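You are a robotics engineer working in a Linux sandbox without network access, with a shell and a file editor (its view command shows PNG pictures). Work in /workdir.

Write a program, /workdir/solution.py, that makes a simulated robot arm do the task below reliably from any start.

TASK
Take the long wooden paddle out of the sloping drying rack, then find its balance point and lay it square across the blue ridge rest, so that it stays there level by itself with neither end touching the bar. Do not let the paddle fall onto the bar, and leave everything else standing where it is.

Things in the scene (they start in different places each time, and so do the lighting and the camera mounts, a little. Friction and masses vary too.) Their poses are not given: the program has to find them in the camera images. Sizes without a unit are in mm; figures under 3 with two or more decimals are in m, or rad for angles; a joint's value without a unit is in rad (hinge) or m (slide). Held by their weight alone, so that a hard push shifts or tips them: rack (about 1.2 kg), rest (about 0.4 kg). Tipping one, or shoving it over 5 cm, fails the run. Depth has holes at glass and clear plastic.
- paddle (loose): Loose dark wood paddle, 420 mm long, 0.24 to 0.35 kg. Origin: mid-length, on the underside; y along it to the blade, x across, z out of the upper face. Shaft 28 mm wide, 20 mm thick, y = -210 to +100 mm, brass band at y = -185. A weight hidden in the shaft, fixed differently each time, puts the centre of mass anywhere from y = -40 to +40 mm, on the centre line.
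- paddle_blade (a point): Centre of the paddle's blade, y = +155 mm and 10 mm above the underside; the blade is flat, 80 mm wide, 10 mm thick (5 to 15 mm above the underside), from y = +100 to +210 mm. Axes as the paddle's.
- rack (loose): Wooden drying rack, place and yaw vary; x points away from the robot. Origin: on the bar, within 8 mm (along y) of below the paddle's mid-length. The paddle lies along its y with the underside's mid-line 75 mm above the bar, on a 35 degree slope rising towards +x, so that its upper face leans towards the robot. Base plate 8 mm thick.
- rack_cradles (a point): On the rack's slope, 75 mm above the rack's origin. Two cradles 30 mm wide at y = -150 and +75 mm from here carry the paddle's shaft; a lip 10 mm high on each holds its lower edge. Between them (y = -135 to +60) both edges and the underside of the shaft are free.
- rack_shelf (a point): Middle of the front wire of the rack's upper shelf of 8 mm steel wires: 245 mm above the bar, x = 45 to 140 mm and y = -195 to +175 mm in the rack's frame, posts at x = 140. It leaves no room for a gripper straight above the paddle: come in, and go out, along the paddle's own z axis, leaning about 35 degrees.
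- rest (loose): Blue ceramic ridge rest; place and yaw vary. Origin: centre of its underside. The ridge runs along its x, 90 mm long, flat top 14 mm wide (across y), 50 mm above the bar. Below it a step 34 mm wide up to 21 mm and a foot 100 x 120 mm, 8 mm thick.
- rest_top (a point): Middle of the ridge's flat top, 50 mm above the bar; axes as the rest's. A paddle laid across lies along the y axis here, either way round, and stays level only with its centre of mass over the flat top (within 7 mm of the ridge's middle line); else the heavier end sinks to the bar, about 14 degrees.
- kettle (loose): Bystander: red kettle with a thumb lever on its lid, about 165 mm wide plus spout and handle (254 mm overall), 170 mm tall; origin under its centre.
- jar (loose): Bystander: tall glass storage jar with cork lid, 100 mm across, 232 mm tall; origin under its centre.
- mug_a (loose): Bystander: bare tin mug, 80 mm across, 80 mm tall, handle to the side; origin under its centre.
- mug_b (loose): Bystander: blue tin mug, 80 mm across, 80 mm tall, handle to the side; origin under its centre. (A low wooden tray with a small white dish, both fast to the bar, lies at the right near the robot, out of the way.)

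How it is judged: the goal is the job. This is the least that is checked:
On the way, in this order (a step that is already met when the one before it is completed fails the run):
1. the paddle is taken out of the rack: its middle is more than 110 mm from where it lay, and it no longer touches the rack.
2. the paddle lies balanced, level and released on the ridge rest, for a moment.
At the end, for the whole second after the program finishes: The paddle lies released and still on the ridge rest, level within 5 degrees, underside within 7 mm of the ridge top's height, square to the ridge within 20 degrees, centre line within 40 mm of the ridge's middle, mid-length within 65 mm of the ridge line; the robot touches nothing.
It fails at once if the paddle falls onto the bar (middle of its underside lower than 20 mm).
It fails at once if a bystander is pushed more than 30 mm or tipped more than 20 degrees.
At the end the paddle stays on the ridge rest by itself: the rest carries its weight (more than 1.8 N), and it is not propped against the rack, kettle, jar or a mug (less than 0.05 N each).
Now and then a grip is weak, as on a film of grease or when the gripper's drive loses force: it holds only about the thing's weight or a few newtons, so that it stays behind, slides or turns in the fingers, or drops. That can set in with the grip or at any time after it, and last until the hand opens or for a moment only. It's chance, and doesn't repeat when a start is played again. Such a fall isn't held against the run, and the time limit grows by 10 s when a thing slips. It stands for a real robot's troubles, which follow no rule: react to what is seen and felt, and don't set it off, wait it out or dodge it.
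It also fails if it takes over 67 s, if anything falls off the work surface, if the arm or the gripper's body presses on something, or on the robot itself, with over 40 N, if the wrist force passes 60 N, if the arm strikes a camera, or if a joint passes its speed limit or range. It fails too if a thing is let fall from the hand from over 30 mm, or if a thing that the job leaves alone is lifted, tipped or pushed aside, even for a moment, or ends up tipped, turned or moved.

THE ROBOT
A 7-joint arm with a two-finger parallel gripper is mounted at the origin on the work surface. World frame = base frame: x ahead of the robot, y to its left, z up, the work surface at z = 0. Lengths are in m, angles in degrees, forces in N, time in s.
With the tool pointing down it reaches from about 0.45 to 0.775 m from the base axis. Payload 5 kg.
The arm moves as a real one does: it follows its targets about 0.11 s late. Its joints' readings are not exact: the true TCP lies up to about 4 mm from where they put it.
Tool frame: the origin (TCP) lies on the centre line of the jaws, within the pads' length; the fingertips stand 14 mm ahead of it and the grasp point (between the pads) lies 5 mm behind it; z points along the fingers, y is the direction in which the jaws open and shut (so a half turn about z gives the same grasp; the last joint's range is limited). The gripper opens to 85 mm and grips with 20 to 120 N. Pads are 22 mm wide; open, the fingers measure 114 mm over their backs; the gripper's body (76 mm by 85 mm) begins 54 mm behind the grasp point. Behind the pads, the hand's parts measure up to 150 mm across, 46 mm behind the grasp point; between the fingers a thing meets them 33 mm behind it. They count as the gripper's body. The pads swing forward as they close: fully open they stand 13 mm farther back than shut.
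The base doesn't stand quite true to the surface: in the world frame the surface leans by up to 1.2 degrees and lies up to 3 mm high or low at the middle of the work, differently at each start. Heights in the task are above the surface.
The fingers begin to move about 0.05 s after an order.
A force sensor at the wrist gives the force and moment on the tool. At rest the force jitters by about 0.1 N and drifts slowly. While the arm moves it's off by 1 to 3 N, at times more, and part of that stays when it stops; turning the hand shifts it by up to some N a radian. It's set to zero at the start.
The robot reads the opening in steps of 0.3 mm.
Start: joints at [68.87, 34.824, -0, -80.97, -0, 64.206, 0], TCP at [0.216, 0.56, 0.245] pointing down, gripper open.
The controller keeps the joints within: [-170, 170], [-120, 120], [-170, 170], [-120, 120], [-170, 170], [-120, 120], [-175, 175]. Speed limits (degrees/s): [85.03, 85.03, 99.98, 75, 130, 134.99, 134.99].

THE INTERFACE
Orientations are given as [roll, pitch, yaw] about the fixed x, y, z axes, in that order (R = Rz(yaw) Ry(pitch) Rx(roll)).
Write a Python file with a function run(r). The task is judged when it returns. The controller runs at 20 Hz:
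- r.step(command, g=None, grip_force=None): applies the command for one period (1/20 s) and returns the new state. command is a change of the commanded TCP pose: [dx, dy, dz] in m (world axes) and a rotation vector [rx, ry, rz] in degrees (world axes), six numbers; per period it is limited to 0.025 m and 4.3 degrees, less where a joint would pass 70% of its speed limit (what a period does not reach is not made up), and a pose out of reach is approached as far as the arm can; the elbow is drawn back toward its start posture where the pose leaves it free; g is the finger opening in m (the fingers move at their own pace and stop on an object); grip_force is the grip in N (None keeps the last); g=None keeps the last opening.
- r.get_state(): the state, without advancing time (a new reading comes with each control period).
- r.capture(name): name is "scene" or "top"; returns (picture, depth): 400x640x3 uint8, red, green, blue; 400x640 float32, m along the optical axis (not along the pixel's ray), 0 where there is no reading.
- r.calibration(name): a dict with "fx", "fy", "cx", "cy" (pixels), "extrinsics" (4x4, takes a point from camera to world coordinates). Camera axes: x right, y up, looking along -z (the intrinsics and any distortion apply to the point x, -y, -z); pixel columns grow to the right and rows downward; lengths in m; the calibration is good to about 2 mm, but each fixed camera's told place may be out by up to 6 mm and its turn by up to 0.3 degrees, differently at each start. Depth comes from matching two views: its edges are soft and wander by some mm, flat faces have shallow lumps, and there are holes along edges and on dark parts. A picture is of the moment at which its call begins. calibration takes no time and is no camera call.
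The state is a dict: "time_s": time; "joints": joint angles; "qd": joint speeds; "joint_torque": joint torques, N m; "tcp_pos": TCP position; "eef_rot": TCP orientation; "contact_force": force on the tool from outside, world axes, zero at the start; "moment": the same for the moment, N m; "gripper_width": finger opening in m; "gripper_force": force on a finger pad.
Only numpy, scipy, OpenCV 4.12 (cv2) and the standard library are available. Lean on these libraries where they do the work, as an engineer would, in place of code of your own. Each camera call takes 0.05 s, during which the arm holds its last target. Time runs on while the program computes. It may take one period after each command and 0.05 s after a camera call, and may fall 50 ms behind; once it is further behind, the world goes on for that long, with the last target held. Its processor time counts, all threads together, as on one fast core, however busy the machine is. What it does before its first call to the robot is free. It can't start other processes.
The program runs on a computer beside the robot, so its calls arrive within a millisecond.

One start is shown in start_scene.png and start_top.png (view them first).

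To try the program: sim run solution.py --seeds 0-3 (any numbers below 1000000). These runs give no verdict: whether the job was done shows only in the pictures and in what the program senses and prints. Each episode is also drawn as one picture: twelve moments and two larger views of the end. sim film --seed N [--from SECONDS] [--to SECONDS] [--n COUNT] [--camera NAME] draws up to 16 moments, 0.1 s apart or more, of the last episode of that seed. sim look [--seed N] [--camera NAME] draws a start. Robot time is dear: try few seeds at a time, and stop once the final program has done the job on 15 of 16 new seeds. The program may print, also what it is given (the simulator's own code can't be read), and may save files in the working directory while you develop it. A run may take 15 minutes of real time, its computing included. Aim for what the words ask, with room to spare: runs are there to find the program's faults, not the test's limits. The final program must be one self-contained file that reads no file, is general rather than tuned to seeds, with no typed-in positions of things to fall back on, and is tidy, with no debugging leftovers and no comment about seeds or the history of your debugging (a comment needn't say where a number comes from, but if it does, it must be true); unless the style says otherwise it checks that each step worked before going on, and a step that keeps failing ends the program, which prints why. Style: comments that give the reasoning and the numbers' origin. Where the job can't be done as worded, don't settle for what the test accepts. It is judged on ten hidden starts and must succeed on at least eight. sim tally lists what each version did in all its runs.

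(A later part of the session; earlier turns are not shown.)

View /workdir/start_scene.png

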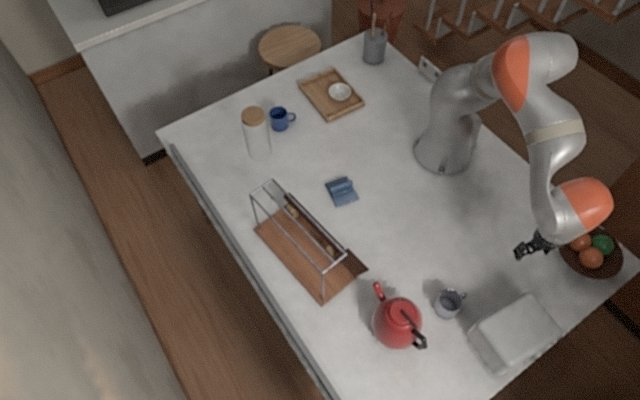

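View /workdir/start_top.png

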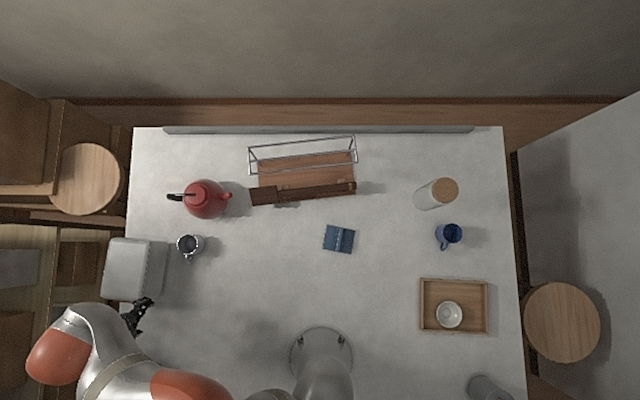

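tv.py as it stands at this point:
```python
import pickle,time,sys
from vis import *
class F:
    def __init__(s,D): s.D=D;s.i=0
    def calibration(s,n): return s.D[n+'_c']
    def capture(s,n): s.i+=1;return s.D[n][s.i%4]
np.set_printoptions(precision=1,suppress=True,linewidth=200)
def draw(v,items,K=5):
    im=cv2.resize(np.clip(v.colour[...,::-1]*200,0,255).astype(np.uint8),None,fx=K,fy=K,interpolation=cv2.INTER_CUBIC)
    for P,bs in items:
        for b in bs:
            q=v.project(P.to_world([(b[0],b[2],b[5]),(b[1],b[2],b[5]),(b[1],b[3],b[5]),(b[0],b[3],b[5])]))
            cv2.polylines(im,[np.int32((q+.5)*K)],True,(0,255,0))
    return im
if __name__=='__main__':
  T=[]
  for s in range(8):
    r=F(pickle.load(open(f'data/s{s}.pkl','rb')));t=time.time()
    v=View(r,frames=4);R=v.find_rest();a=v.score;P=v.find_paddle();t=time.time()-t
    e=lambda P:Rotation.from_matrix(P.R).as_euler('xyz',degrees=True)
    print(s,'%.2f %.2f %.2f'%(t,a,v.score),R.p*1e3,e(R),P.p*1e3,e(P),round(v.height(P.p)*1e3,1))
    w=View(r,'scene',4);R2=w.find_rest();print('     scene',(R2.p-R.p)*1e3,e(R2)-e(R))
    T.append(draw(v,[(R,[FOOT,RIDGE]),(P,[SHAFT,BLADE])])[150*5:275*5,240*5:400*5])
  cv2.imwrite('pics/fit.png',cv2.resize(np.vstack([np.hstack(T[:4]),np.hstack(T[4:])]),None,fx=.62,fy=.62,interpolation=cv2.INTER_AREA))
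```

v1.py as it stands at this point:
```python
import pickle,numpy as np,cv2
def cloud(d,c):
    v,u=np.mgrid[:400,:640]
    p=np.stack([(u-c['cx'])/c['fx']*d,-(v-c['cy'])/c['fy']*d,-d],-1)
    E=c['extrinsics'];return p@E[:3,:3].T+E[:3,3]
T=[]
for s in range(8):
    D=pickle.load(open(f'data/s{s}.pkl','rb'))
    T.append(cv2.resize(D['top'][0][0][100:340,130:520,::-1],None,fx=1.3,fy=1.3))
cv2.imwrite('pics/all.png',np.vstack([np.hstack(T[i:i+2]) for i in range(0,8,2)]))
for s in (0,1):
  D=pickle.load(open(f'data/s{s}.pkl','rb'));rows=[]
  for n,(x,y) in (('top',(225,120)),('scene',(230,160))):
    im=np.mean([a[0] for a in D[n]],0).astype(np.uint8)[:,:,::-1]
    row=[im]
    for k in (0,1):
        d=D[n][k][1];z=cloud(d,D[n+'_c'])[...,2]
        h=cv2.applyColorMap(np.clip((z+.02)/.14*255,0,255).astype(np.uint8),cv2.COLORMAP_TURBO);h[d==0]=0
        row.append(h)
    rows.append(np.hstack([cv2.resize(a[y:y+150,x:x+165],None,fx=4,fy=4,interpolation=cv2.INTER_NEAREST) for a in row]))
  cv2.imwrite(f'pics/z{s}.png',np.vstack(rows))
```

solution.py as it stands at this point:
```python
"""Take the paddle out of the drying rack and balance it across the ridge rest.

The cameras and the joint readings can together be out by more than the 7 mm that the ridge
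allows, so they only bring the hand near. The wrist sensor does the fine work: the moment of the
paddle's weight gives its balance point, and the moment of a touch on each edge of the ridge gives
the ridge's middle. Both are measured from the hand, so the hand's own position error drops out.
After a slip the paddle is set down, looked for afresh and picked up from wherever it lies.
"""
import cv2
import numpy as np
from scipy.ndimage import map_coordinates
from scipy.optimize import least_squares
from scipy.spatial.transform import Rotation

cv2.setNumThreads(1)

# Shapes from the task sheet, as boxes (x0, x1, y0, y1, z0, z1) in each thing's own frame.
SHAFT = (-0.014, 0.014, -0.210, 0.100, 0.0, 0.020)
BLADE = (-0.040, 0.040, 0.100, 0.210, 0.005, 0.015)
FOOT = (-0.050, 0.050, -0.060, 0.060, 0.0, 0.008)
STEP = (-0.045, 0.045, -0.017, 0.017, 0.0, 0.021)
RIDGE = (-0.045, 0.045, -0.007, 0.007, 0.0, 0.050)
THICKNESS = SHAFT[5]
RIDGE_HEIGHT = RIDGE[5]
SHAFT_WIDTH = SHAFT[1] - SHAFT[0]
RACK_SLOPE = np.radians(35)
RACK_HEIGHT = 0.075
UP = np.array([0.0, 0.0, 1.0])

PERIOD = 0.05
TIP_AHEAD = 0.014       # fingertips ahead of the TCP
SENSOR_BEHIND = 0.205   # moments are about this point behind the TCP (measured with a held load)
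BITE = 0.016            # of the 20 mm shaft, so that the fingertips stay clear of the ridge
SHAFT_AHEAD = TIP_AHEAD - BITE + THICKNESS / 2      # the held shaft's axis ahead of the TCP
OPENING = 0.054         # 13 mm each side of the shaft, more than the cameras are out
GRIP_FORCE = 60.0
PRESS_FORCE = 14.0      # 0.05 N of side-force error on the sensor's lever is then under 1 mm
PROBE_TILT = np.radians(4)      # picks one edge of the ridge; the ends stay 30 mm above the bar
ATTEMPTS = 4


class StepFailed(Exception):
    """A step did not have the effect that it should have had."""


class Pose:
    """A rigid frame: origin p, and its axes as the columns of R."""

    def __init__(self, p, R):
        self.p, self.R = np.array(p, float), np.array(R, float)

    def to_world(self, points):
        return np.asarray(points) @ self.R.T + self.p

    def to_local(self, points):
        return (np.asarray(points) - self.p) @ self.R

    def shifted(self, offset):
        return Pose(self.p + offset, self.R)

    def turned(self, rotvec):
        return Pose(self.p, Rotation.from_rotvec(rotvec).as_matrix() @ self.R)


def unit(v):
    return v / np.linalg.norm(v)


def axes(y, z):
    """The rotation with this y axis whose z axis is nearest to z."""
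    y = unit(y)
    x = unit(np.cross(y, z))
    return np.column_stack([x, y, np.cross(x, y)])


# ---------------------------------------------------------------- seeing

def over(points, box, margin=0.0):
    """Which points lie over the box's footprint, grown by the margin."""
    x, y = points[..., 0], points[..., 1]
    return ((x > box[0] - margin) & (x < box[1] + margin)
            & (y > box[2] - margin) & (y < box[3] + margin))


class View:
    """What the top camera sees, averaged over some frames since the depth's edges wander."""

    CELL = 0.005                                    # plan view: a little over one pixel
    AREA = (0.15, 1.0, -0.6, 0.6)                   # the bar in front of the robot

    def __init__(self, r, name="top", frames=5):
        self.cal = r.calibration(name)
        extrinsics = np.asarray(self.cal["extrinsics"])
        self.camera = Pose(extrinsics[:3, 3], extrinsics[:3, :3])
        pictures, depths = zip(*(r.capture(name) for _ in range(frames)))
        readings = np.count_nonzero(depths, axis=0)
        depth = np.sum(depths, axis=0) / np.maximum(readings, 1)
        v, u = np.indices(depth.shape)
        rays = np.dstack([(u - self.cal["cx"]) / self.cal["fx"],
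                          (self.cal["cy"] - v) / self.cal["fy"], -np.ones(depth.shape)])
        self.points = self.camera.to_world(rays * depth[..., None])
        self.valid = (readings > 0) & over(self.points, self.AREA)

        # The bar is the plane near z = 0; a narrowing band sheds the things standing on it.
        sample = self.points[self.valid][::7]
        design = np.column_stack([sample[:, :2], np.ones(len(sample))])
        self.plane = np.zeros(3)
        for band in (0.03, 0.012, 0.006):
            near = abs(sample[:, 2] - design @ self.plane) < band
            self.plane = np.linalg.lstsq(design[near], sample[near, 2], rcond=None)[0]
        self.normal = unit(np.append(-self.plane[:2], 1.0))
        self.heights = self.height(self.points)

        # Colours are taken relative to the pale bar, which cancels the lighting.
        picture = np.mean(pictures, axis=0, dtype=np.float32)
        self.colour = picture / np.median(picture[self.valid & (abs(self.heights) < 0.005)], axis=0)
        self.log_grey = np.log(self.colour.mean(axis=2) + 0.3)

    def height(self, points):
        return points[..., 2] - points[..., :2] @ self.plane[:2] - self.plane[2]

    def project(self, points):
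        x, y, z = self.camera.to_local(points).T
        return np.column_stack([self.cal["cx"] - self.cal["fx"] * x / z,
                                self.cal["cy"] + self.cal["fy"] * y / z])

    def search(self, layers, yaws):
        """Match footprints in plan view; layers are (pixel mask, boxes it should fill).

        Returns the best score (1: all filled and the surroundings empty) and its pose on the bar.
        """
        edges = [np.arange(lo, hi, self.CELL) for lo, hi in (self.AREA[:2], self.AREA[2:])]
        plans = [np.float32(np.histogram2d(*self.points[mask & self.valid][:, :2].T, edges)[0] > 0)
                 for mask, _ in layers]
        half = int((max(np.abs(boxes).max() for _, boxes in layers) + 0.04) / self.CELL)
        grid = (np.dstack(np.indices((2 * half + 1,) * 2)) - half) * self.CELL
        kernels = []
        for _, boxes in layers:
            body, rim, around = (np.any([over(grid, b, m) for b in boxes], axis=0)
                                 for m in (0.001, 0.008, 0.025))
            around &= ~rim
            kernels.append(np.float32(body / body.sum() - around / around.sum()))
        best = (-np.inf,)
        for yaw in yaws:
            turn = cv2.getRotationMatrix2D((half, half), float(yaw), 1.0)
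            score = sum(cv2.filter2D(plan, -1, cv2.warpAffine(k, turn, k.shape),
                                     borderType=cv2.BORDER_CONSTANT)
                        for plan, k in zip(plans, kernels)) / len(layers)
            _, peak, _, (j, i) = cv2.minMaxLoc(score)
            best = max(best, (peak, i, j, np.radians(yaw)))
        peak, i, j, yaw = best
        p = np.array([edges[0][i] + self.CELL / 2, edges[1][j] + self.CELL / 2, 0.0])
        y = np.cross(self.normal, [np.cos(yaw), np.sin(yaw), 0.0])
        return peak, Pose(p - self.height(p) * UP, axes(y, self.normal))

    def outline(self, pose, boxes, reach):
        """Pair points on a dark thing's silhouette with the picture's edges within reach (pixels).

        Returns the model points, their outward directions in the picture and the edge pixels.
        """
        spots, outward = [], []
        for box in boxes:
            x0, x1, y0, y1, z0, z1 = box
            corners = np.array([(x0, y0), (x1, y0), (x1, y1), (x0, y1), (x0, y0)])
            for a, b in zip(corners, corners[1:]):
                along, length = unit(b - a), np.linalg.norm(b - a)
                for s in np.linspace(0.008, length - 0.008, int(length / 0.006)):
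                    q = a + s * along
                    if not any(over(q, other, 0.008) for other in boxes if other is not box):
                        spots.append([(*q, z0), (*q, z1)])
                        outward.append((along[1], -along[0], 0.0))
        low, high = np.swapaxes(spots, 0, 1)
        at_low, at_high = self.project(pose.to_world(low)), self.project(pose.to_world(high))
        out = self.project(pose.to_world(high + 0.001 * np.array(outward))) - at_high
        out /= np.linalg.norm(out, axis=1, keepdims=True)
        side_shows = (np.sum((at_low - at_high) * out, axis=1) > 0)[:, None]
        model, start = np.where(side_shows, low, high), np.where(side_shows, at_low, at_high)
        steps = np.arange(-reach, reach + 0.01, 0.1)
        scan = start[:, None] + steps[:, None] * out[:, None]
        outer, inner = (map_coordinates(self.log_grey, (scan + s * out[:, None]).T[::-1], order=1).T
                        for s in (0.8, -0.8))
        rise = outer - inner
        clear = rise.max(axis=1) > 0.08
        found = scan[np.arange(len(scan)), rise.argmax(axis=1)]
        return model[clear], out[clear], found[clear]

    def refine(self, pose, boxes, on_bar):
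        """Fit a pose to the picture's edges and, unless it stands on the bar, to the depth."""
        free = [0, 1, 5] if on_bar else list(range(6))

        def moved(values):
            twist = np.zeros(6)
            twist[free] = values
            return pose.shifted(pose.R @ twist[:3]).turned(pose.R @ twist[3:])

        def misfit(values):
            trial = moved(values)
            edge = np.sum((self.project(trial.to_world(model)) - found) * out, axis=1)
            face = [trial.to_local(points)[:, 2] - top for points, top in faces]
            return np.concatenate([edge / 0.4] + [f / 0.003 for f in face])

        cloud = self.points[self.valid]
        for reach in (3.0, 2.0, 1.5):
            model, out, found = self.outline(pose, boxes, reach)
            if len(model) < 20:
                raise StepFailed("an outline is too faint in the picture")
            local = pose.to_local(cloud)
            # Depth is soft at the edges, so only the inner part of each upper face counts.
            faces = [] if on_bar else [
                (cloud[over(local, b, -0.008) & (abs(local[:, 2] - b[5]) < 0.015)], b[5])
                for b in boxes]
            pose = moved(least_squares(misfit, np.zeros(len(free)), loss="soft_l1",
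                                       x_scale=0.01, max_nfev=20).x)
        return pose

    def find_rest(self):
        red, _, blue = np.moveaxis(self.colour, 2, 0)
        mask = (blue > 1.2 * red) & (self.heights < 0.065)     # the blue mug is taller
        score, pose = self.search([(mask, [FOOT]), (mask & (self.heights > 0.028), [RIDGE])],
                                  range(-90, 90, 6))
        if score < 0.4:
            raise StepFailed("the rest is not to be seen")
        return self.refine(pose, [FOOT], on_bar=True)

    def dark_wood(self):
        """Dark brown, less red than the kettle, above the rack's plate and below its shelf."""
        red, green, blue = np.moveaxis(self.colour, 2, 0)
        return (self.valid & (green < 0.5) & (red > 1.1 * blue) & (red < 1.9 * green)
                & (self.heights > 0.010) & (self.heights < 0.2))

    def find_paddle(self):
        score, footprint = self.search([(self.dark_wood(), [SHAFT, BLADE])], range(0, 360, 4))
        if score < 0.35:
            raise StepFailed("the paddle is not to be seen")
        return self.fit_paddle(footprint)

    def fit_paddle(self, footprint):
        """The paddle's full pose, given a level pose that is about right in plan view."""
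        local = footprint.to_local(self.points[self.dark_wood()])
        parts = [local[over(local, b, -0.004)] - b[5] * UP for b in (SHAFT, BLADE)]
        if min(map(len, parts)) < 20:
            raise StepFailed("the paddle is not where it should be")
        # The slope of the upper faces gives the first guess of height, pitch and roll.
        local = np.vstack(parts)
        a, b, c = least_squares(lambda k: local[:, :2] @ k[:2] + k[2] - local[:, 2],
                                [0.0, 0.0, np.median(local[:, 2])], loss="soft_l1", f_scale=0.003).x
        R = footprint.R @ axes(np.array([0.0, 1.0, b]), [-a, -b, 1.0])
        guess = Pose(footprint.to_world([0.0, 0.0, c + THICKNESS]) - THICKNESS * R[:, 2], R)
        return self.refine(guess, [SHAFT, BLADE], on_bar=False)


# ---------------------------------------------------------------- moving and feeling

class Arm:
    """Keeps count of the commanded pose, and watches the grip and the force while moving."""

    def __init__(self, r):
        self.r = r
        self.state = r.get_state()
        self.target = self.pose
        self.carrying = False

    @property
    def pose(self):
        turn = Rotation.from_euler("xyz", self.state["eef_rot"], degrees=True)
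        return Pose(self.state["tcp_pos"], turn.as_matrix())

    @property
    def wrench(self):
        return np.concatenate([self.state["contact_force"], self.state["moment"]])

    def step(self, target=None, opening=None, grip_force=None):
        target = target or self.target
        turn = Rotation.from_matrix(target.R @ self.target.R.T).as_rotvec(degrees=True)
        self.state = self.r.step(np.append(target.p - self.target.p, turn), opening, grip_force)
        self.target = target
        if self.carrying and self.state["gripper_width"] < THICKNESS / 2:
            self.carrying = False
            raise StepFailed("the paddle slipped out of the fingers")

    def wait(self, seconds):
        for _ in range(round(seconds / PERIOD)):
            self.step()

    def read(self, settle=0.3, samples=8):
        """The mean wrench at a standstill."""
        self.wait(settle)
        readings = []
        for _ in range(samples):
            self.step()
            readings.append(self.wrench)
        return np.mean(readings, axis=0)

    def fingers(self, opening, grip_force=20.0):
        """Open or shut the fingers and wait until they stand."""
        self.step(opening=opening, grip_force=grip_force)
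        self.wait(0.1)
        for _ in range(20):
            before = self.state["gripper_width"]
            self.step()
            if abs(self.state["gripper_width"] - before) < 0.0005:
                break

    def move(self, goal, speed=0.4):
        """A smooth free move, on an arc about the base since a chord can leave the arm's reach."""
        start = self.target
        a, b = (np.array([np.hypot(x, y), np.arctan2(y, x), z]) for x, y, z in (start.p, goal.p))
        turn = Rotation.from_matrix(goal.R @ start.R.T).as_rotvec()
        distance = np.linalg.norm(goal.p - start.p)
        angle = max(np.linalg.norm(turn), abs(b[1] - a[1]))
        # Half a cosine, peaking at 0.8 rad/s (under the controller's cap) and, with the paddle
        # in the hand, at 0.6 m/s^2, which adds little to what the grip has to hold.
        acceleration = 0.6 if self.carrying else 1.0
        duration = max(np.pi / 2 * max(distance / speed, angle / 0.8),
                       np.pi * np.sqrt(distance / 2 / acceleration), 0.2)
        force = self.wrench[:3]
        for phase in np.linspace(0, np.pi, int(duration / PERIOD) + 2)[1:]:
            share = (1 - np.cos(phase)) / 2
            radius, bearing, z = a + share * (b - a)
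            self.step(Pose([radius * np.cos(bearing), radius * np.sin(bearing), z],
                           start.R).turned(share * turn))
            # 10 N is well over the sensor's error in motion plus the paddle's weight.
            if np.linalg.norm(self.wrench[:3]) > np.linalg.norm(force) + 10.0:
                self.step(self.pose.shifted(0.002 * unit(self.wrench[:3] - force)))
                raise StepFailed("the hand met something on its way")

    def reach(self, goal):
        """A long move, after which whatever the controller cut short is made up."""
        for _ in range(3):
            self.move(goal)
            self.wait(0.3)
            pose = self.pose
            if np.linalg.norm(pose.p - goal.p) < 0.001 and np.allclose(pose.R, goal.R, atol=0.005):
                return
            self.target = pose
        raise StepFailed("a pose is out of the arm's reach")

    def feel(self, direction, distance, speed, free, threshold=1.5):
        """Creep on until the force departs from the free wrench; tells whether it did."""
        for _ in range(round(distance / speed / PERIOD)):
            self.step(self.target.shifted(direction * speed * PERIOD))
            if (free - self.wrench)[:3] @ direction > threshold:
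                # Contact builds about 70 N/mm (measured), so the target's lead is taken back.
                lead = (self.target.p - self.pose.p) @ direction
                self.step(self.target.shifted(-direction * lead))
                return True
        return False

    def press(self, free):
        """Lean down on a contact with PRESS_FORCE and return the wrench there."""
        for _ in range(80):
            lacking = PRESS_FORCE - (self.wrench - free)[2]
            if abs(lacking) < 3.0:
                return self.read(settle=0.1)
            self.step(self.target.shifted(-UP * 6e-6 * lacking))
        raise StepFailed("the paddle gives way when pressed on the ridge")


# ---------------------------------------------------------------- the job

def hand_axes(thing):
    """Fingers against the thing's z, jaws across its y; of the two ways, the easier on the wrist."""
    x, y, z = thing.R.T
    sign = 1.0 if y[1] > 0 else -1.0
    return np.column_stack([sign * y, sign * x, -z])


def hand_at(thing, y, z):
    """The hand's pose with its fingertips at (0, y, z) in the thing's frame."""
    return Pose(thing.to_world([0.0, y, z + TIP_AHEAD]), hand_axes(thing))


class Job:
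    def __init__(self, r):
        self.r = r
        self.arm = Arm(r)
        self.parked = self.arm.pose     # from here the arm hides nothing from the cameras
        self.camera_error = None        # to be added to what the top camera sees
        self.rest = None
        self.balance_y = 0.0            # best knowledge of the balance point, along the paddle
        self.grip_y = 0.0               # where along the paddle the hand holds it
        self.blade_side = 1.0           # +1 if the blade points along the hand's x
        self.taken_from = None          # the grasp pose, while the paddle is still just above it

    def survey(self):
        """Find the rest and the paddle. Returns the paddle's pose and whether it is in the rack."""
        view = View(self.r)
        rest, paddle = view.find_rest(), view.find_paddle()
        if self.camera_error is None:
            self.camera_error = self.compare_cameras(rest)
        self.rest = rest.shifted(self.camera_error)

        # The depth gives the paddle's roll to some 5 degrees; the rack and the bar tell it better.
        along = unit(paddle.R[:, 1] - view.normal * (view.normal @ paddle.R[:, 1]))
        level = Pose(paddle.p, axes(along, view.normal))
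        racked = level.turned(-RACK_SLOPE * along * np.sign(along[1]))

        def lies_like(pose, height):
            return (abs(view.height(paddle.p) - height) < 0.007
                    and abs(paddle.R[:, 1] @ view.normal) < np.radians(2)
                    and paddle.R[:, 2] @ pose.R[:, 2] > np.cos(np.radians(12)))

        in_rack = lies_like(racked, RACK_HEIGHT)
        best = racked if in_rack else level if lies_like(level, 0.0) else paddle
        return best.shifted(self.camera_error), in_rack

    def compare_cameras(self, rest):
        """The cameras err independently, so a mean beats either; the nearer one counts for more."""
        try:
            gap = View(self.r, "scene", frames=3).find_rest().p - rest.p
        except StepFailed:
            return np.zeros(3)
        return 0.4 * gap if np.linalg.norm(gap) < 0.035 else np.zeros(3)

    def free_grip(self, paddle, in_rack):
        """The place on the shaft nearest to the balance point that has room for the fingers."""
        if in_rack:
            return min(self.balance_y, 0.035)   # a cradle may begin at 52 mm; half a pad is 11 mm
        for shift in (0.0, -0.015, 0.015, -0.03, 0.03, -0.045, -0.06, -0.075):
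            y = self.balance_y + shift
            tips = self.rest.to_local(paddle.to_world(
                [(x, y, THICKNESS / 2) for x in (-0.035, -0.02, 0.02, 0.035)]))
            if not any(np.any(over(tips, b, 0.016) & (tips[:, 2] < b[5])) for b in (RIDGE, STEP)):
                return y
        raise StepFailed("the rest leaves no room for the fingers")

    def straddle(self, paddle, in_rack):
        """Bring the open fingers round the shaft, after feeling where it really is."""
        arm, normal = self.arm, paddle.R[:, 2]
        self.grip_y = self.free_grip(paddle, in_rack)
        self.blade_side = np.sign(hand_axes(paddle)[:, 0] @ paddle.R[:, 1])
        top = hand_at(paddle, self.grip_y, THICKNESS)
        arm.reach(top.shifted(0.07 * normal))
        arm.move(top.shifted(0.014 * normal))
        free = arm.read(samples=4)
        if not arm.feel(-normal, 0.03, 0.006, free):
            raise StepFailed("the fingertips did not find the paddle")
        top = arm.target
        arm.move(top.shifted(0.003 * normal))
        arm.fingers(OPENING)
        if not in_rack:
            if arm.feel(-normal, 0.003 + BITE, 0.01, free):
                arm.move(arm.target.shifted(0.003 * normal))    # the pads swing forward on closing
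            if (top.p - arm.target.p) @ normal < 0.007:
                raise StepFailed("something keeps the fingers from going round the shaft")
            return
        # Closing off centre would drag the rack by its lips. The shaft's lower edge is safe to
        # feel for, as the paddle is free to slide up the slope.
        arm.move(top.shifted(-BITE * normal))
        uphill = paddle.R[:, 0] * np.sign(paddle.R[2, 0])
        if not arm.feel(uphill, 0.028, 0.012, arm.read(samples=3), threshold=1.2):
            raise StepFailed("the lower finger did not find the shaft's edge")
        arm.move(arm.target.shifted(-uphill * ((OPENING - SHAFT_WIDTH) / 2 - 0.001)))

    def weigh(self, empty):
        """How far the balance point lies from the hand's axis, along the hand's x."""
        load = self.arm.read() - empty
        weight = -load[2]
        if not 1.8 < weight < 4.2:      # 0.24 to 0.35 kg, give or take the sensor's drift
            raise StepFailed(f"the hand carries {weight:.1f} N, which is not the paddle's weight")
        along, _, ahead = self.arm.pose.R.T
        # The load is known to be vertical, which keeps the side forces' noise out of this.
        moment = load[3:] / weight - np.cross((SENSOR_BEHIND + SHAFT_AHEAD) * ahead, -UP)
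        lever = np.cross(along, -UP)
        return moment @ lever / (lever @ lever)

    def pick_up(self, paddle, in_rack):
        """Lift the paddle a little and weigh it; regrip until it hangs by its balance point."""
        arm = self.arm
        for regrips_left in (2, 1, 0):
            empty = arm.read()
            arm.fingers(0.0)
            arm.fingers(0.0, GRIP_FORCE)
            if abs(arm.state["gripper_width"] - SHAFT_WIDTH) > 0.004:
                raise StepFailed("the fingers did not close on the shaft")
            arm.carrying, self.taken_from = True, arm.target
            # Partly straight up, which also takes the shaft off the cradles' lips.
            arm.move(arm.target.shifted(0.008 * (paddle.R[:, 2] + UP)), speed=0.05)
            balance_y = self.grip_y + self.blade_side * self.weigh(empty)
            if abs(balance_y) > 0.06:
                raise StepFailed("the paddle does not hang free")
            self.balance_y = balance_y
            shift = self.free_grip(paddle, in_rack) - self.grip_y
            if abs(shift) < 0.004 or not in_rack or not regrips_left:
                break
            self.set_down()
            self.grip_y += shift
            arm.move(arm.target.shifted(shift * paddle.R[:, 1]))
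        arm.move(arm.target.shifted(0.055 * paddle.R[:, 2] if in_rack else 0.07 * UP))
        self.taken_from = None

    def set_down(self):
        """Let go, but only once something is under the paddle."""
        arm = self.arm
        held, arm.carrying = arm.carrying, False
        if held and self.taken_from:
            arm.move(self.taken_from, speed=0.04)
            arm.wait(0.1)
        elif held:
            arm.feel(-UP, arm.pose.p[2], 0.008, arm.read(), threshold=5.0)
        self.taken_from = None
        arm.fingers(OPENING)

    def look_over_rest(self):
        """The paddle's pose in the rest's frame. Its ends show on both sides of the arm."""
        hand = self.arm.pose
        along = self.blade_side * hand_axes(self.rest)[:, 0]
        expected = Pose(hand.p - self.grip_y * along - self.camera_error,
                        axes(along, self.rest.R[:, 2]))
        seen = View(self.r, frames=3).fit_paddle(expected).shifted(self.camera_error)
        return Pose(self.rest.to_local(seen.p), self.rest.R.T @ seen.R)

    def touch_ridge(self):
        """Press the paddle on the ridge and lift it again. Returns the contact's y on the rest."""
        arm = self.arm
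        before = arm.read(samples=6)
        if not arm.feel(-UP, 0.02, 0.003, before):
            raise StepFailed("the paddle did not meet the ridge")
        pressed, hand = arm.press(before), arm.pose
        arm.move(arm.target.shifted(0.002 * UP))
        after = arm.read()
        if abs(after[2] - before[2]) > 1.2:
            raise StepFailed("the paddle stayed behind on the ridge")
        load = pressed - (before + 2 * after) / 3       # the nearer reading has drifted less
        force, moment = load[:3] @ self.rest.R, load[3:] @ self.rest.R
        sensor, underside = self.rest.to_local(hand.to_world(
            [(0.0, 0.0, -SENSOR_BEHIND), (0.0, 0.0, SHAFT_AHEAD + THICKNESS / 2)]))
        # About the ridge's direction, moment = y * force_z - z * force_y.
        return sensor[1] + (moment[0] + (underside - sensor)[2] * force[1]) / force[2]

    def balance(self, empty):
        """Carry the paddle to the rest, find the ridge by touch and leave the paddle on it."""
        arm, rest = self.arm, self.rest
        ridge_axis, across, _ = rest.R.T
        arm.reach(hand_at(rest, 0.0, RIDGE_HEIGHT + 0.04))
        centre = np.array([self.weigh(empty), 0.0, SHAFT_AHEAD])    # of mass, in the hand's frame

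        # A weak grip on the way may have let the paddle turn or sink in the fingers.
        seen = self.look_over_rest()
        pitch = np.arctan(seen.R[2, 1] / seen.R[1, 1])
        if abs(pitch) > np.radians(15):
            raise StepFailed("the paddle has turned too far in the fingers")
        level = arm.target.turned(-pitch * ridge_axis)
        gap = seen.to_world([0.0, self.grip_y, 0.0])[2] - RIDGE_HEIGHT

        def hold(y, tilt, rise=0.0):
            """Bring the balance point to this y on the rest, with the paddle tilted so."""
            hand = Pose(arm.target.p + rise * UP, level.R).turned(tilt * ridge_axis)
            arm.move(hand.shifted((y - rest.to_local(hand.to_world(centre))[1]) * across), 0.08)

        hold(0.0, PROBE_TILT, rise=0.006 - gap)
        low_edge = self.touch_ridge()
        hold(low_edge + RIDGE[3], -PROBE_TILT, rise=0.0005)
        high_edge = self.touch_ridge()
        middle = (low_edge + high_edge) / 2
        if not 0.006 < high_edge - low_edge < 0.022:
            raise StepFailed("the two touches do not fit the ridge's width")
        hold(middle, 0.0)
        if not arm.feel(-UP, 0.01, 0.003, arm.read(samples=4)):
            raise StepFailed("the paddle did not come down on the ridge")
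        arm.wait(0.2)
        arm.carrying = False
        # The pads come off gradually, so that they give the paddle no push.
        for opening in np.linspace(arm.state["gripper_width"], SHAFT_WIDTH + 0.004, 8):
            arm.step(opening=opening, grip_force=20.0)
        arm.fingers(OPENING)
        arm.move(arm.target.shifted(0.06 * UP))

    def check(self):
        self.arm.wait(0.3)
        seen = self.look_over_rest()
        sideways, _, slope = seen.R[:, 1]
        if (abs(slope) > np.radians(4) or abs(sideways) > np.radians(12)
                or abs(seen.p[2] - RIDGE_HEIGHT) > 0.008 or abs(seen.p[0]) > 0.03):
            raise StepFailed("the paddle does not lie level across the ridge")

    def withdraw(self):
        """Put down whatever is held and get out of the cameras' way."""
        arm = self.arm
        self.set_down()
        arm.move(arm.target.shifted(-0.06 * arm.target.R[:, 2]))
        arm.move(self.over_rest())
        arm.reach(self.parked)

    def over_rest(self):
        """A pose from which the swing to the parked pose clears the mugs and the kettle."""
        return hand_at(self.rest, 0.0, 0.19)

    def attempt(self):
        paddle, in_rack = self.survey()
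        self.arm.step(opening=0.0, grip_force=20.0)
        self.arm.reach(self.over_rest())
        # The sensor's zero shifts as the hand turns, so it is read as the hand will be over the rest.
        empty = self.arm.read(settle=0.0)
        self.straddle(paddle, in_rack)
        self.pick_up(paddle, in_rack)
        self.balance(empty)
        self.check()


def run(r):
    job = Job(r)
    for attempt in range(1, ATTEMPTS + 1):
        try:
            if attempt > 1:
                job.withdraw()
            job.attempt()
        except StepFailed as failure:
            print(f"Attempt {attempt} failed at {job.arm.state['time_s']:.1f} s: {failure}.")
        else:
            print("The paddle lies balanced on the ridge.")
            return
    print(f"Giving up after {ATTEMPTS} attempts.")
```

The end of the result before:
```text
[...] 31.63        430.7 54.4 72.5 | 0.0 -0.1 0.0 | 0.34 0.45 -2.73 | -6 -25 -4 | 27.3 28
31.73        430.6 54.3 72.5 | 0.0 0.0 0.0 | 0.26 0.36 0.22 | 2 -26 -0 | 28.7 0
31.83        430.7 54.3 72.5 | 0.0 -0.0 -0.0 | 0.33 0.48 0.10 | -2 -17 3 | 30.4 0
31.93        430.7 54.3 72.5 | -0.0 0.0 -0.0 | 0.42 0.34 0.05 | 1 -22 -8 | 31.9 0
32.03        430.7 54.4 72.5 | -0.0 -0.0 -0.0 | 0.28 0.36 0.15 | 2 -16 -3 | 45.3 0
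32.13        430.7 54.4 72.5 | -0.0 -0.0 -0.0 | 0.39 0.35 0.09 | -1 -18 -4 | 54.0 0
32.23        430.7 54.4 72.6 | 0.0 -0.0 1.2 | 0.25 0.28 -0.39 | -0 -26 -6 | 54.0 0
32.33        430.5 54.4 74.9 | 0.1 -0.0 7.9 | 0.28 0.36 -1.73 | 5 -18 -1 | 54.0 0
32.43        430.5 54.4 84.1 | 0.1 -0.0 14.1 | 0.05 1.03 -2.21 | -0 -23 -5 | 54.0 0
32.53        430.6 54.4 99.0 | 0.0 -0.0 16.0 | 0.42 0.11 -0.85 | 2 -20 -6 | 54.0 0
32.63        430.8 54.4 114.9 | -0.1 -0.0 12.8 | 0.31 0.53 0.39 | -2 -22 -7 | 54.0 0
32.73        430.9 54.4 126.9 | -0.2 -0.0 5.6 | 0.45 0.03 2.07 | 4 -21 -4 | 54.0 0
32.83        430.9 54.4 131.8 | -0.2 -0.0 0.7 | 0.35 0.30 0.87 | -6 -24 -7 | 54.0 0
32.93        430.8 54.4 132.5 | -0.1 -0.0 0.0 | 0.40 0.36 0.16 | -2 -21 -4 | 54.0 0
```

```bash
cd /workdir; python3 - <<'E'
s=open('solution.py').read()
def between(a,b,new):
    global s
    i=s.index(a);j=s.index(b,i) if b else len(s);s=s[:i]+new+s[j:]
def rep(a,b):
    global s
    assert s.count(a)==1,a
    s=s.replace(a,b)
between("    def find_rest","    def dark_wood",'''    def find_rest(self, before=None):
        """The rest's pose. Once the paddle may cover it, it is sought only near where it was."""
        red, _, blue = np.moveaxis(self.colour, 2, 0)
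        mask = self.valid & (blue > 1.2 * red)
        if before is None:
            # The blue mug is taller than the rest; all within 12 pixels (its radius) of its rim goes.
            rim = np.uint8(mask & (self.heights > 0.065))
            mask &= (cv2.dilate(rim, np.ones((25, 25))) == 0) & (blue < 2.4 * red)
            yaws, least = range(-90, 90, 6), 0.55
        else:
            mask &= over(before.to_local(self.points), FOOT, 0.05)
            yaw = np.degrees(np.arctan2(before.R[1, 0], before.R[0, 0]))
            yaws, least = yaw + np.arange(-24, 25, 6), 0.3
        score, pose = self.search([(mask, [FOOT]), (mask & (self.heights > 0.028), [RIDGE])], yaws)
        if score < least:
            raise StepFailed("the rest is not to be seen")
        return self.refine(pose, [FOOT], on_bar=True)

''')
between("    def press","\n# ---------------------------------------------------------------- the job",'''    def press(self, free):
        """Lean down on a contact with up to PRESS_FORCE and return the wrench there."""
        # A firm grip yields 0.2 mm (measured). Going on with one that yields more would only
        # turn the paddle in the fingers, so the reading is then taken at a lower force.
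        lowest = self.pose.p[2] - 0.0003
        self.wait(0.1)
        for _ in range(20):
            lacking = PRESS_FORCE - (self.wrench - free)[2]
            if lacking < 3.0 or self.pose.p[2] < lowest:
                break
            self.step(self.target.shifted(-UP * 6e-6 * lacking))
        return self.read(settle=0.1)

''')
rep('''        self.rest = None
''','''        self.rest = None
        self.empty = None               # the empty hand's wrench when it is square to the rest
''')
between('''        rest, paddle = view.find_rest(), view''','''
        # The depth gives''','''        if self.rest is None:
            rest = view.find_rest()
            self.camera_error = self.compare_cameras(rest)
        else:
            rest = view.find_rest(before=self.rest.shifted(-self.camera_error))
        self.rest = rest.shifted(self.camera_error)
        paddle = view.find_paddle()
''')
rep('''    def free_grip''','''    def correct_camera(self, felt_minus_seen):
        self.camera_error = self.camera_error + felt_minus_seen
        self.rest = self.rest.shifted(felt_minus_seen)

    def free_grip''')
rep('''        arm.move(arm.target.shifted(-uphill * ((OPENING - SHAFT_WIDTH) / 2 - 0.001)))
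''','''        arm.move(arm.target.shifted(-uphill * ((OPENING - SHAFT_WIDTH) / 2 - 0.001)))
        self.correct_camera(arm.target.p - hand_at(paddle, self.grip_y, THICKNESS - BITE).p)
''')
rep("0.003 + BITE, 0.01, free","0.003 + BITE, GUARDED_SPEED, free")
rep("ATTEMPTS = 4\n",'''TOUCH_SPEED = 0.003     # where contact is expected: it peaks at about 14 N (measured)
GUARDED_SPEED = 0.008   # where contact is only possible: by the same ratio, under 40 N
ATTEMPTS = 4
''')
between("    def pick_up","    def look_over_rest",'''    def lift_and_weigh(self, paddle):
        """Grip the paddle, lift it just clear and learn its balance point."""
        arm = self.arm
        empty = arm.read(samples=6)
        arm.fingers(0.0)
        arm.fingers(0.0, GRIP_FORCE)
        if abs(arm.state["gripper_width"] - SHAFT_WIDTH) > 0.004:
            raise StepFailed("the fingers did not close on the shaft")
        arm.carrying, self.taken_from = True, arm.target
        # Partly straight up, which takes the shaft off the cradles' lips, and by less than the
        # bite, so that a paddle which stays behind is still between the pads.
        arm.move(arm.target.shifted(0.005 * (paddle.R[:, 2] + UP)), speed=0.04)
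        balance_y = self.grip_y + self.blade_side * self.weigh(empty)
        if abs(balance_y) > 0.06:
            raise StepFailed("the paddle does not hang free")
        self.balance_y = balance_y

    def pick_up(self, paddle, in_rack):
        """Take the paddle, gripping anew if it stays behind or hangs off its balance point."""
        arm, grasp = self.arm, self.arm.target
        for regrips_left in (3, 2, 1, 0):
            try:
                self.lift_and_weigh(paddle)
            except StepFailed as failure:
                if not (arm.carrying and regrips_left):
                    raise
                print(f"Gripping again: {failure}.")
                shift = 0.0
            else:
                shift = self.free_grip(paddle, in_rack) - self.grip_y
                if abs(shift) < 0.004 or not in_rack or not regrips_left:
                    break
            self.set_down()
            self.grip_y += shift
            grasp = grasp.shifted(shift * paddle.R[:, 1])
            arm.move(grasp)
        self.taken_from = None
        arm.move(arm.target.shifted(0.06 * (paddle.R[:, 2] if in_rack else UP)))

    def set_down(self):
        """Let go, once something is felt under the paddle: it may have sunk in the fingers."""
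        arm = self.arm
        held, arm.carrying = arm.carrying, False
        if held:
            way = self.taken_from.p - arm.target.p if self.taken_from else -UP * arm.target.p[2]
            arm.feel(unit(way), np.linalg.norm(way), GUARDED_SPEED, arm.wrench, threshold=5.0)
        self.taken_from = None
        arm.fingers(OPENING)

    def on_rest(self, pose):
        """A pose in the rest's frame."""
        return Pose(self.rest.to_local(pose.p), self.rest.R.T @ pose.R)

''')
between("        seen = View(self.r, frames=3).fit_paddle","        force, moment = load[:3] @",'''        return self.on_rest(View(self.r, frames=3).fit_paddle(expected).shifted(self.camera_error))

    def lower_onto_ridge(self):
        """Bring the paddle down until it touches. Returns the wrench while it still hung free."""
        arm = self.arm
        free = arm.read(samples=6)
        if (self.empty - free)[2] < LEAST_WEIGHT:
            raise StepFailed("the paddle has sunk onto the ridge")
        if not arm.feel(-UP, 0.012, TOUCH_SPEED, free):
            raise StepFailed("the paddle did not meet the ridge")
        return free

    def touch_ridge(self):
        """Press the paddle on the ridge and lift it again. Returns the contact's y on the rest."""
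        arm = self.arm
        before = self.lower_onto_ridge()
        pressed, hand = arm.press(before), arm.pose
        arm.move(arm.target.shifted(0.002 * UP))
        after = arm.read()
        load = pressed - (before + 2 * after) / 3       # the nearer reading has drifted less
        if abs(after[2] - before[2]) > 1.0 or load[2] < 2.5:
            raise StepFailed("the paddle moved in the fingers during a touch")
''')
rep("if not 1.8 < weight < 4.2:      # 0.24 to 0.35 kg, give or take the sensor's drift","if not LEAST_WEIGHT < weight < MOST_WEIGHT:")
rep("GRIP_FORCE = 60.0\n","GRIP_FORCE = 60.0\nLEAST_WEIGHT, MOST_WEIGHT = 1.7, 4.2                # 0.24 to 0.35 kg, give or take the drift\n")
between("    def balance(",None,'''    def hold(self, centre, level, y, tilt=0.0, rise=0.0):
        """Bring a point of the hand's frame to this y on the rest, tilted from the level pose."""
        ridge_axis, across, _ = self.rest.R.T
        hand = Pose(self.arm.target.p + rise * UP, level.R).turned(tilt * ridge_axis)
        self.arm.move(hand.shifted((y - self.rest.to_local(hand.to_world(centre))[1]) * across))

    def seat(self):
        """From above the rest: find the ridge by touch and bring the balance point down on it."""
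        arm, ridge_axis = self.arm, self.rest.R[:, 0]
        centre = np.array([self.weigh(self.empty), 0.0, SHAFT_AHEAD])

        # A weak grip on the way may have let the paddle turn or sink in the fingers.
        seen = self.look_over_rest()
        if abs(pitch(seen)) > np.radians(15):
            raise StepFailed("the paddle has turned too far in the fingers")
        level = arm.target.turned(-pitch(seen) * ridge_axis)
        gap = seen.to_world([0.0, self.grip_y, 0.0])[2] - RIDGE_HEIGHT
        swing = centre[0] * PROBE_TILT      # how far the tilt raises the balance point

        self.hold(centre, level, 0.0, PROBE_TILT, rise=-swing)
        if arm.feel(-UP, gap - 0.004, GUARDED_SPEED, self.empty, threshold=2.0):
            raise StepFailed("the paddle met the ridge too early")
        first_edge = self.touch_ridge()
        self.hold(centre, level, first_edge + RIDGE[3], -PROBE_TILT, rise=2 * swing)
        second_edge = self.touch_ridge()
        if abs(second_edge - first_edge - 2 * RIDGE[3]) > 0.007:
            raise StepFailed("the two touches do not fit the ridge's width")
        self.correct_camera((first_edge + second_edge) / 2 * self.rest.R[:, 1])

        # Let go at a tilt the paddle would rock from edge to edge, and a touch may have turned it.
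        self.hold(centre, level, 0.0, rise=-swing)
        for _ in range(3):
            arm.wait(0.25)
            tilt = pitch(self.look_over_rest())
            if abs(tilt) < np.radians(0.8):
                self.lower_onto_ridge()
                return
            self.hold(centre, arm.target, 0.0, -tilt, rise=centre[0] * tilt)
        raise StepFailed("the paddle keeps turning in the fingers")

    def lay_on_ridge(self):
        arm = self.arm
        # High enough to clear the ridge even if the paddle has sunk by the whole bite.
        arm.reach(hand_at(self.rest, 0.0, RIDGE_HEIGHT + THICKNESS + 0.006))
        try:
            self.seat()
        except StepFailed as failure:
            if not arm.carrying:
                raise
            print(f"Feeling for the ridge again: {failure}.")
            arm.move(Pose(arm.target.p + 0.005 * UP, hand_axes(self.rest)), speed=0.02)
            self.seat()
        arm.wait(0.2)
        arm.carrying = False
        # The pads come off gradually, so that they give the paddle no push.
        for opening in np.linspace(arm.state["gripper_width"], SHAFT_WIDTH + 0.003, 8):
            arm.step(opening=opening, grip_force=20.0)
        self.withdraw()

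    def withdraw(self):
        """Put down whatever is held and back out along the fingers."""
        self.set_down()
        self.arm.move(self.arm.target.shifted(-0.06 * self.arm.target.R[:, 2]))

    def check(self):
        """A rocking paddle passes through level too, so it must look right three times running."""
        good_looks = 0
        for _ in range(8):
            self.arm.wait(0.15)
            seen = self.look_over_rest()
            good_looks = good_looks + 1 if is_balanced(seen) else 0
            if good_looks == 3:
                return
            if abs(pitch(seen)) > np.radians(10):       # an end is on its way down to the bar
                break
        raise StepFailed("the paddle does not stay level across the ridge")

    def go_to_lookout(self):
        """Beside the rest and above the kettle's height, where the arm does not hide the paddle."""
        above = hand_at(self.rest, 0.0, 0.21)
        self.arm.reach(Pose(Rotation.from_euler("z", 42, degrees=True).apply(above.p), above.R))

    def attempt(self):
        if self.rest is not None:
            self.withdraw()
            self.go_to_lookout()
        paddle, in_rack = self.survey()
        # A slip with the balance point already over the ridge can leave nothing more to do.
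        if is_balanced(self.on_rest(paddle)):
            self.arm.wait(1.0)
            paddle, in_rack = self.survey()
            if is_balanced(self.on_rest(paddle)):
                return
        self.arm.step(opening=0.0, grip_force=20.0)
        self.go_to_lookout()
        # The sensor's zero shifts as the hand turns, so it is read turned as over the rest.
        self.empty = self.arm.read(settle=0.0)
        self.straddle(paddle, in_rack)
        self.pick_up(paddle, in_rack)
        self.lay_on_ridge()
        self.check()


def run(r):
    job = Job(r)
    for attempt in range(1, ATTEMPTS + 1):
        try:
            job.attempt()
        except StepFailed as failure:
            print(f"Attempt {attempt} failed at {job.arm.state['time_s']:.1f} s: {failure}.")
        else:
            print("The paddle lies balanced on the ridge.")
            return
    print(f"Giving up after {ATTEMPTS} attempts.")
''')
rep("        self.parked = self.arm.pose     # from here the arm hides nothing from the cameras\n","")
rep('''class Job:''','''def pitch(paddle):
    """The paddle's tilt about the ridge, from its pose in the rest's frame."""
    return np.arcsin(paddle.R[2, 1]) * np.sign(paddle.R[1, 1])


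def is_balanced(paddle):
    """Whether a pose in the rest's frame is level, square and on the ridge, with room to spare."""
    return (abs(pitch(paddle)) < np.radians(2.5) and abs(paddle.R[0, 1]) < np.radians(10)
            and np.all(abs(paddle.p - RIDGE_HEIGHT * UP) < (0.03, 0.055, 0.006)))


class Job:''')
open('solution.py','w').write(s)
E
cat > tv2.py <<'E'
import pickle
from solution import *
from tv import F
import solution
o=solution.View.search
def srch(s,l,y):
    x=o(s,l,y);far=~over(x[1].to_local(s.points),FOOT,.05)
    m=l[0][0]&~far
    print('%.2f other %.2f b/r %s'%(x[0],o(s,[(m_&far,b) for m_,b in l],y)[0],np.percentile((s.colour[...,2]/s.colour[...,0])[m],[10,50,95])),'hmax %.3f'%s.heights[m].max(),end=' | ');return x
solution.View.search=srch
for s in range(8):
    r=F(pickle.load(open(f'data/s{s}.pkl','rb')))
    for n in ('top','scene'): solution.View(r,n,4).find_rest()
    print()
E
python3 -W ignore tv2.py; cat solution.py dbg_tail.py > dbg.py; sim run dbg.py --seeds 3-6
```

```text
0.87 other 0.42 b/r [1.3 1.5 1.6] hmax 0.046 | 0.72 other 0.36 b/r [1.3 1.4 1.5] hmax 0.044 | 
0.86 other 0.46 b/r [1.3 1.4 1.5] hmax 0.046 | 0.72 other 0.45 b/r [1.3 1.5 1.7] hmax 0.052 | 
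0.89 other 0.41 b/r [1.3 1.5 1.6] hmax 0.047 | 0.70 other 0.31 b/r [1.2 1.3 1.5] hmax 0.046 | 
0.85 other 0.38 b/r [1.3 1.4 1.5] hmax 0.050 | 0.71 other 0.00 b/r [1.3 1.5 1.7] hmax 0.043 | 
0.83 other 0.42 b/r [1.3 1.4 1.6] hmax 0.045 | 0.76 other 0.07 b/r [1.2 1.4 1.5] hmax 0.041 | 
0.86 other 0.39 b/r [1.4 1.5 1.7] hmax 0.050 | 0.80 other 0.39 b/r [1.3 1.6 1.8] hmax 0.047 | 
0.79 other 0.31 b/r [1.2 1.3 1.3] hmax 0.048 | 0.67 other 0.00 b/r [1.3 1.4 1.5] hmax 0.046 | 
0.85 other 0.47 b/r [1.3 1.5 1.7] hmax 0.046 | 0.73 other 0.47 b/r [1.3 1.4 1.5] hmax 0.044 | 
seed 3: ran (36.57 s, 0.72 s of it while the program computed)
  peaks (forces smoothed over 0.04 s; joint_speed as a share of its limit): {'wrist_N': 13.44, 'joint_speed': 0.7}
  printed:
    log 403747
    0.0 survey [650.5 -56.   72.5][  0.1 -36.2   1.2] True | tcp [216.3 559.7 245.3] w 85.5 f 0
    11.6 straddle None | tcp [641.  -56.2  92.5] w 54.0 f 0
    13.8 weigh 16.3 | tcp [634.5 -56.3  98.9] w 26.4 f 59
    17.8 weigh -1.4 | tcp [634.1 -40.   99. ] w 26.4 f 59
    20.8 weigh -0.7 | tcp [433.1 -26.7  86.9] w 26.4 f 59
    20.8 look_over_rest [  0.2 -16.4  71.8][ 0.2 -0.2  0.1] | tcp [433.1 -26.7  86.9] w 26.4 f 59
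    27.4 touch_ridge -6.9 | tcp [433.1 -26.5  66.5] w 26.4 f 59
    30.8 touch_ridge 4.8 | tcp [433.1 -25.3  66.7] w 26.4 f 59
    31.3 look_over_rest [ -0.2 -17.   51.2][0.3 1.7 0. ] | tcp [433.  -27.1  66.7] w 26.4 f 59
    34.5 look_over_rest [  0.4 -16.3  49.8][ 0.2 -0.8  0. ] | tcp [432.  -26.9 124.2] w 54.0 f 0
    34.8 look_over_rest [ -0.3 -16.2  49.1][0.4 1.5 0.1] | tcp [431.9 -26.9 124.4] w 54.0 f 0
    35.1 look_over_rest [ -0.3 -16.3  49.1][0.4 1.6 0.1] | tcp [431.9 -26.9 124.4] w 54.0 f 0
    The paddle lies balanced on the ridge.
seed 4: ran (37.75 s, 0.5 s of it while the program computed)
  peaks (forces smoothed over 0.04 s; joint_speed as a share of its limit): {'wrist_N': 10.67, 'joint_speed': 0.55}
  printed:
    log 421827
    0.0 survey [688.2 -11.4  77.9][ -0.4 -34.3  -7.1] True | tcp [216.3 559.7 245.3] w 85.5 f 0
    12.3 straddle None | tcp [687.2 -11.1  96.3] w 54.0 f 0
    14.5 weigh 25.6 | tcp [680.8 -10.4 102.9] w 26.4 f 59
    18.6 weigh 1.3 | tcp [684.   15.1 102.8] w 26.4 f 59
    21.8 weigh 3.1 | tcp [458.1  89.1  97.9] w 26.4 f 59
    21.8 look_over_rest [  2.1 -25.4  73.2][ 0.1  0.5 -0.2] | tcp [458.1  89.1  97.9] w 26.4 f 59
    28.5 touch_ridge -9.1 | tcp [458.   85.6  76.2] w 26.4 f 59
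    32.0 touch_ridge 2.5 | tcp [457.9  84.5  76.5] w 26.4 f 59
    32.5 look_over_rest [  3.1 -31.6  51.7][ 0.3 -0.8 -0.2] | tcp [457.8  82.6  76.3] w 26.4 f 59
    35.7 look_over_rest [  2.7 -31.4  49.3][ 0.4 -0.9 -0.3] | tcp [458.8  83.1 134. ] w 54.0 f 0
    36.0 look_over_rest [  3.  -31.7  49.9][ 0.7 -1.5 -0.3] | tcp [458.6  83.1 134.3] w 54.0 f 0
    36.3 look_over_rest [  2.9 -31.5  49.1][ 1.1 -0.8 -0.3] | tcp [458.6  83.1 134.2] w 54.0 f 0
    The paddle lies balanced on the ridge.
seed 5: ran (36.62 s, 0.57 s of it while the program computed)
  peaks (forces smoothed over 0.04 s; joint_speed as a share of its limit): {'wrist_N': 11.82, 'joint_speed': 0.59}
  printed:
    log 415757
    0.0 survey [683.2  32.7  71.2][  1.2 -34.9  -4.7] True | tcp [216.3 559.6 245.3] w 85.5 f 0
    11.3 straddle None | tcp [679.3  32.6  94.4] w 54.0 f 0
    13.5 weigh -32.0 | tcp [672.9  33.  100.9] w 26.4 f 59
    17.7 weigh 0.4 | tcp [670.7   1.  100.4] w 26.4 f 59
    20.7 weigh 0.8 | tcp [476.3  29.5  92.5] w 26.4 f 59
    20.7 look_over_rest [ 2.4 33.1 71.3][-0.1 -0.2 -0. ] | tcp [476.3  29.5  92.5] w 26.4 f 59
    27.5 touch_ridge -5.0 | tcp [476.2  28.1  71.8] w 26.4 f 59
    30.9 touch_ridge 7.1 | tcp [476.4  31.6  72. ] w 26.4 f 59
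    31.4 look_over_rest [ 2.  33.1 48.8][0.7 1.6 0. ] | tcp [476.3  30.   71.9] w 26.4 f 59
    34.6 look_over_rest [ 1.4 33.  49.8][-0.6 -0.  -0.1] | tcp [476.5  28.9 129.8] w 54.0 f 0
    34.9 look_over_rest [ 1.1 33.1 48.9][-0.3  0.7 -0.1] | tcp [476.4  28.8 130. ] w 54.0 f 0
    35.2 look_over_rest [ 1.1 32.9 49.7][-0.5  1.1 -0.1] | tcp [476.4  28.8 130. ] w 54.0 f 0
    The paddle lies balanced on the ridge.
seed 6: ran (36.23 s, 0.47 s of it while the program computed)
  peaks (forces smoothed over 0.04 s; joint_speed as a share of its limit): {'wrist_N': 11.62, 'joint_speed': 0.66}
  printed:
    log 461029
    0.0 survey [674.4 -35.5  75.4][ -0.2 -34.2  -2. ] True | tcp [216.3 559.6 245.3] w 85.5 f 0
    11.0 straddle None | tcp [667.2 -35.2  95.4] w 54.0 f 0
    13.2 weigh 12.2 | tcp [660.6 -35.  102. ] w 26.4 f 59
    17.2 weigh -0.3 | tcp [661.1 -22.9 102. ] w 26.4 f 59
    20.3 weigh 2.4 | tcp [ 438.3 -101.1   96.4] w 26.4 f 59
    20.3 look_over_rest [  1.9 -12.3  70.7][ 0.1 -0.5  0.1] | tcp [ 438.3 -101.1   96.4] w 26.4 f 59
    27.0 touch_ridge -5.9 | tcp [ 437.4 -104.    76.1] w 26.4 f 59
    30.5 touch_ridge 6.0 | tcp [ 438.1 -102.    76.5] w 26.4 f 59
    31.0 look_over_rest [  2.2 -15.1  51.2][-0.1  0.1 -0. ] | tcp [ 437.6 -103.6   76.3] w 26.4 f 59
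    34.2 look_over_rest [  2.2 -15.   49.1][0.2 0.6 0. ] | tcp [ 438.6 -103.4  134. ] w 54.0 f 0
    34.5 look_over_rest [  2.3 -14.9  48.9][0.4 0.8 0. ] | tcp [ 438.5 -103.3  134.2] w 54.0 f 0
    34.8 look_over_rest [  2.3 -14.9  49.2][-0.1  1.1  0. ] | tcp [ 438.5 -103.3  134.2] w 54.0 f 0
    The paddle lies balanced on the ridge.
seed 3 drawn, picture: /workdir/pics/film_17_3.png
seed 4 drawn, picture: /workdir/pics/film_17_4.png
seed 5 drawn, picture: /workdir/pics/film_17_5.png
seed 6 drawn, picture: /workdir/pics/film_17_6.png
4 run
```

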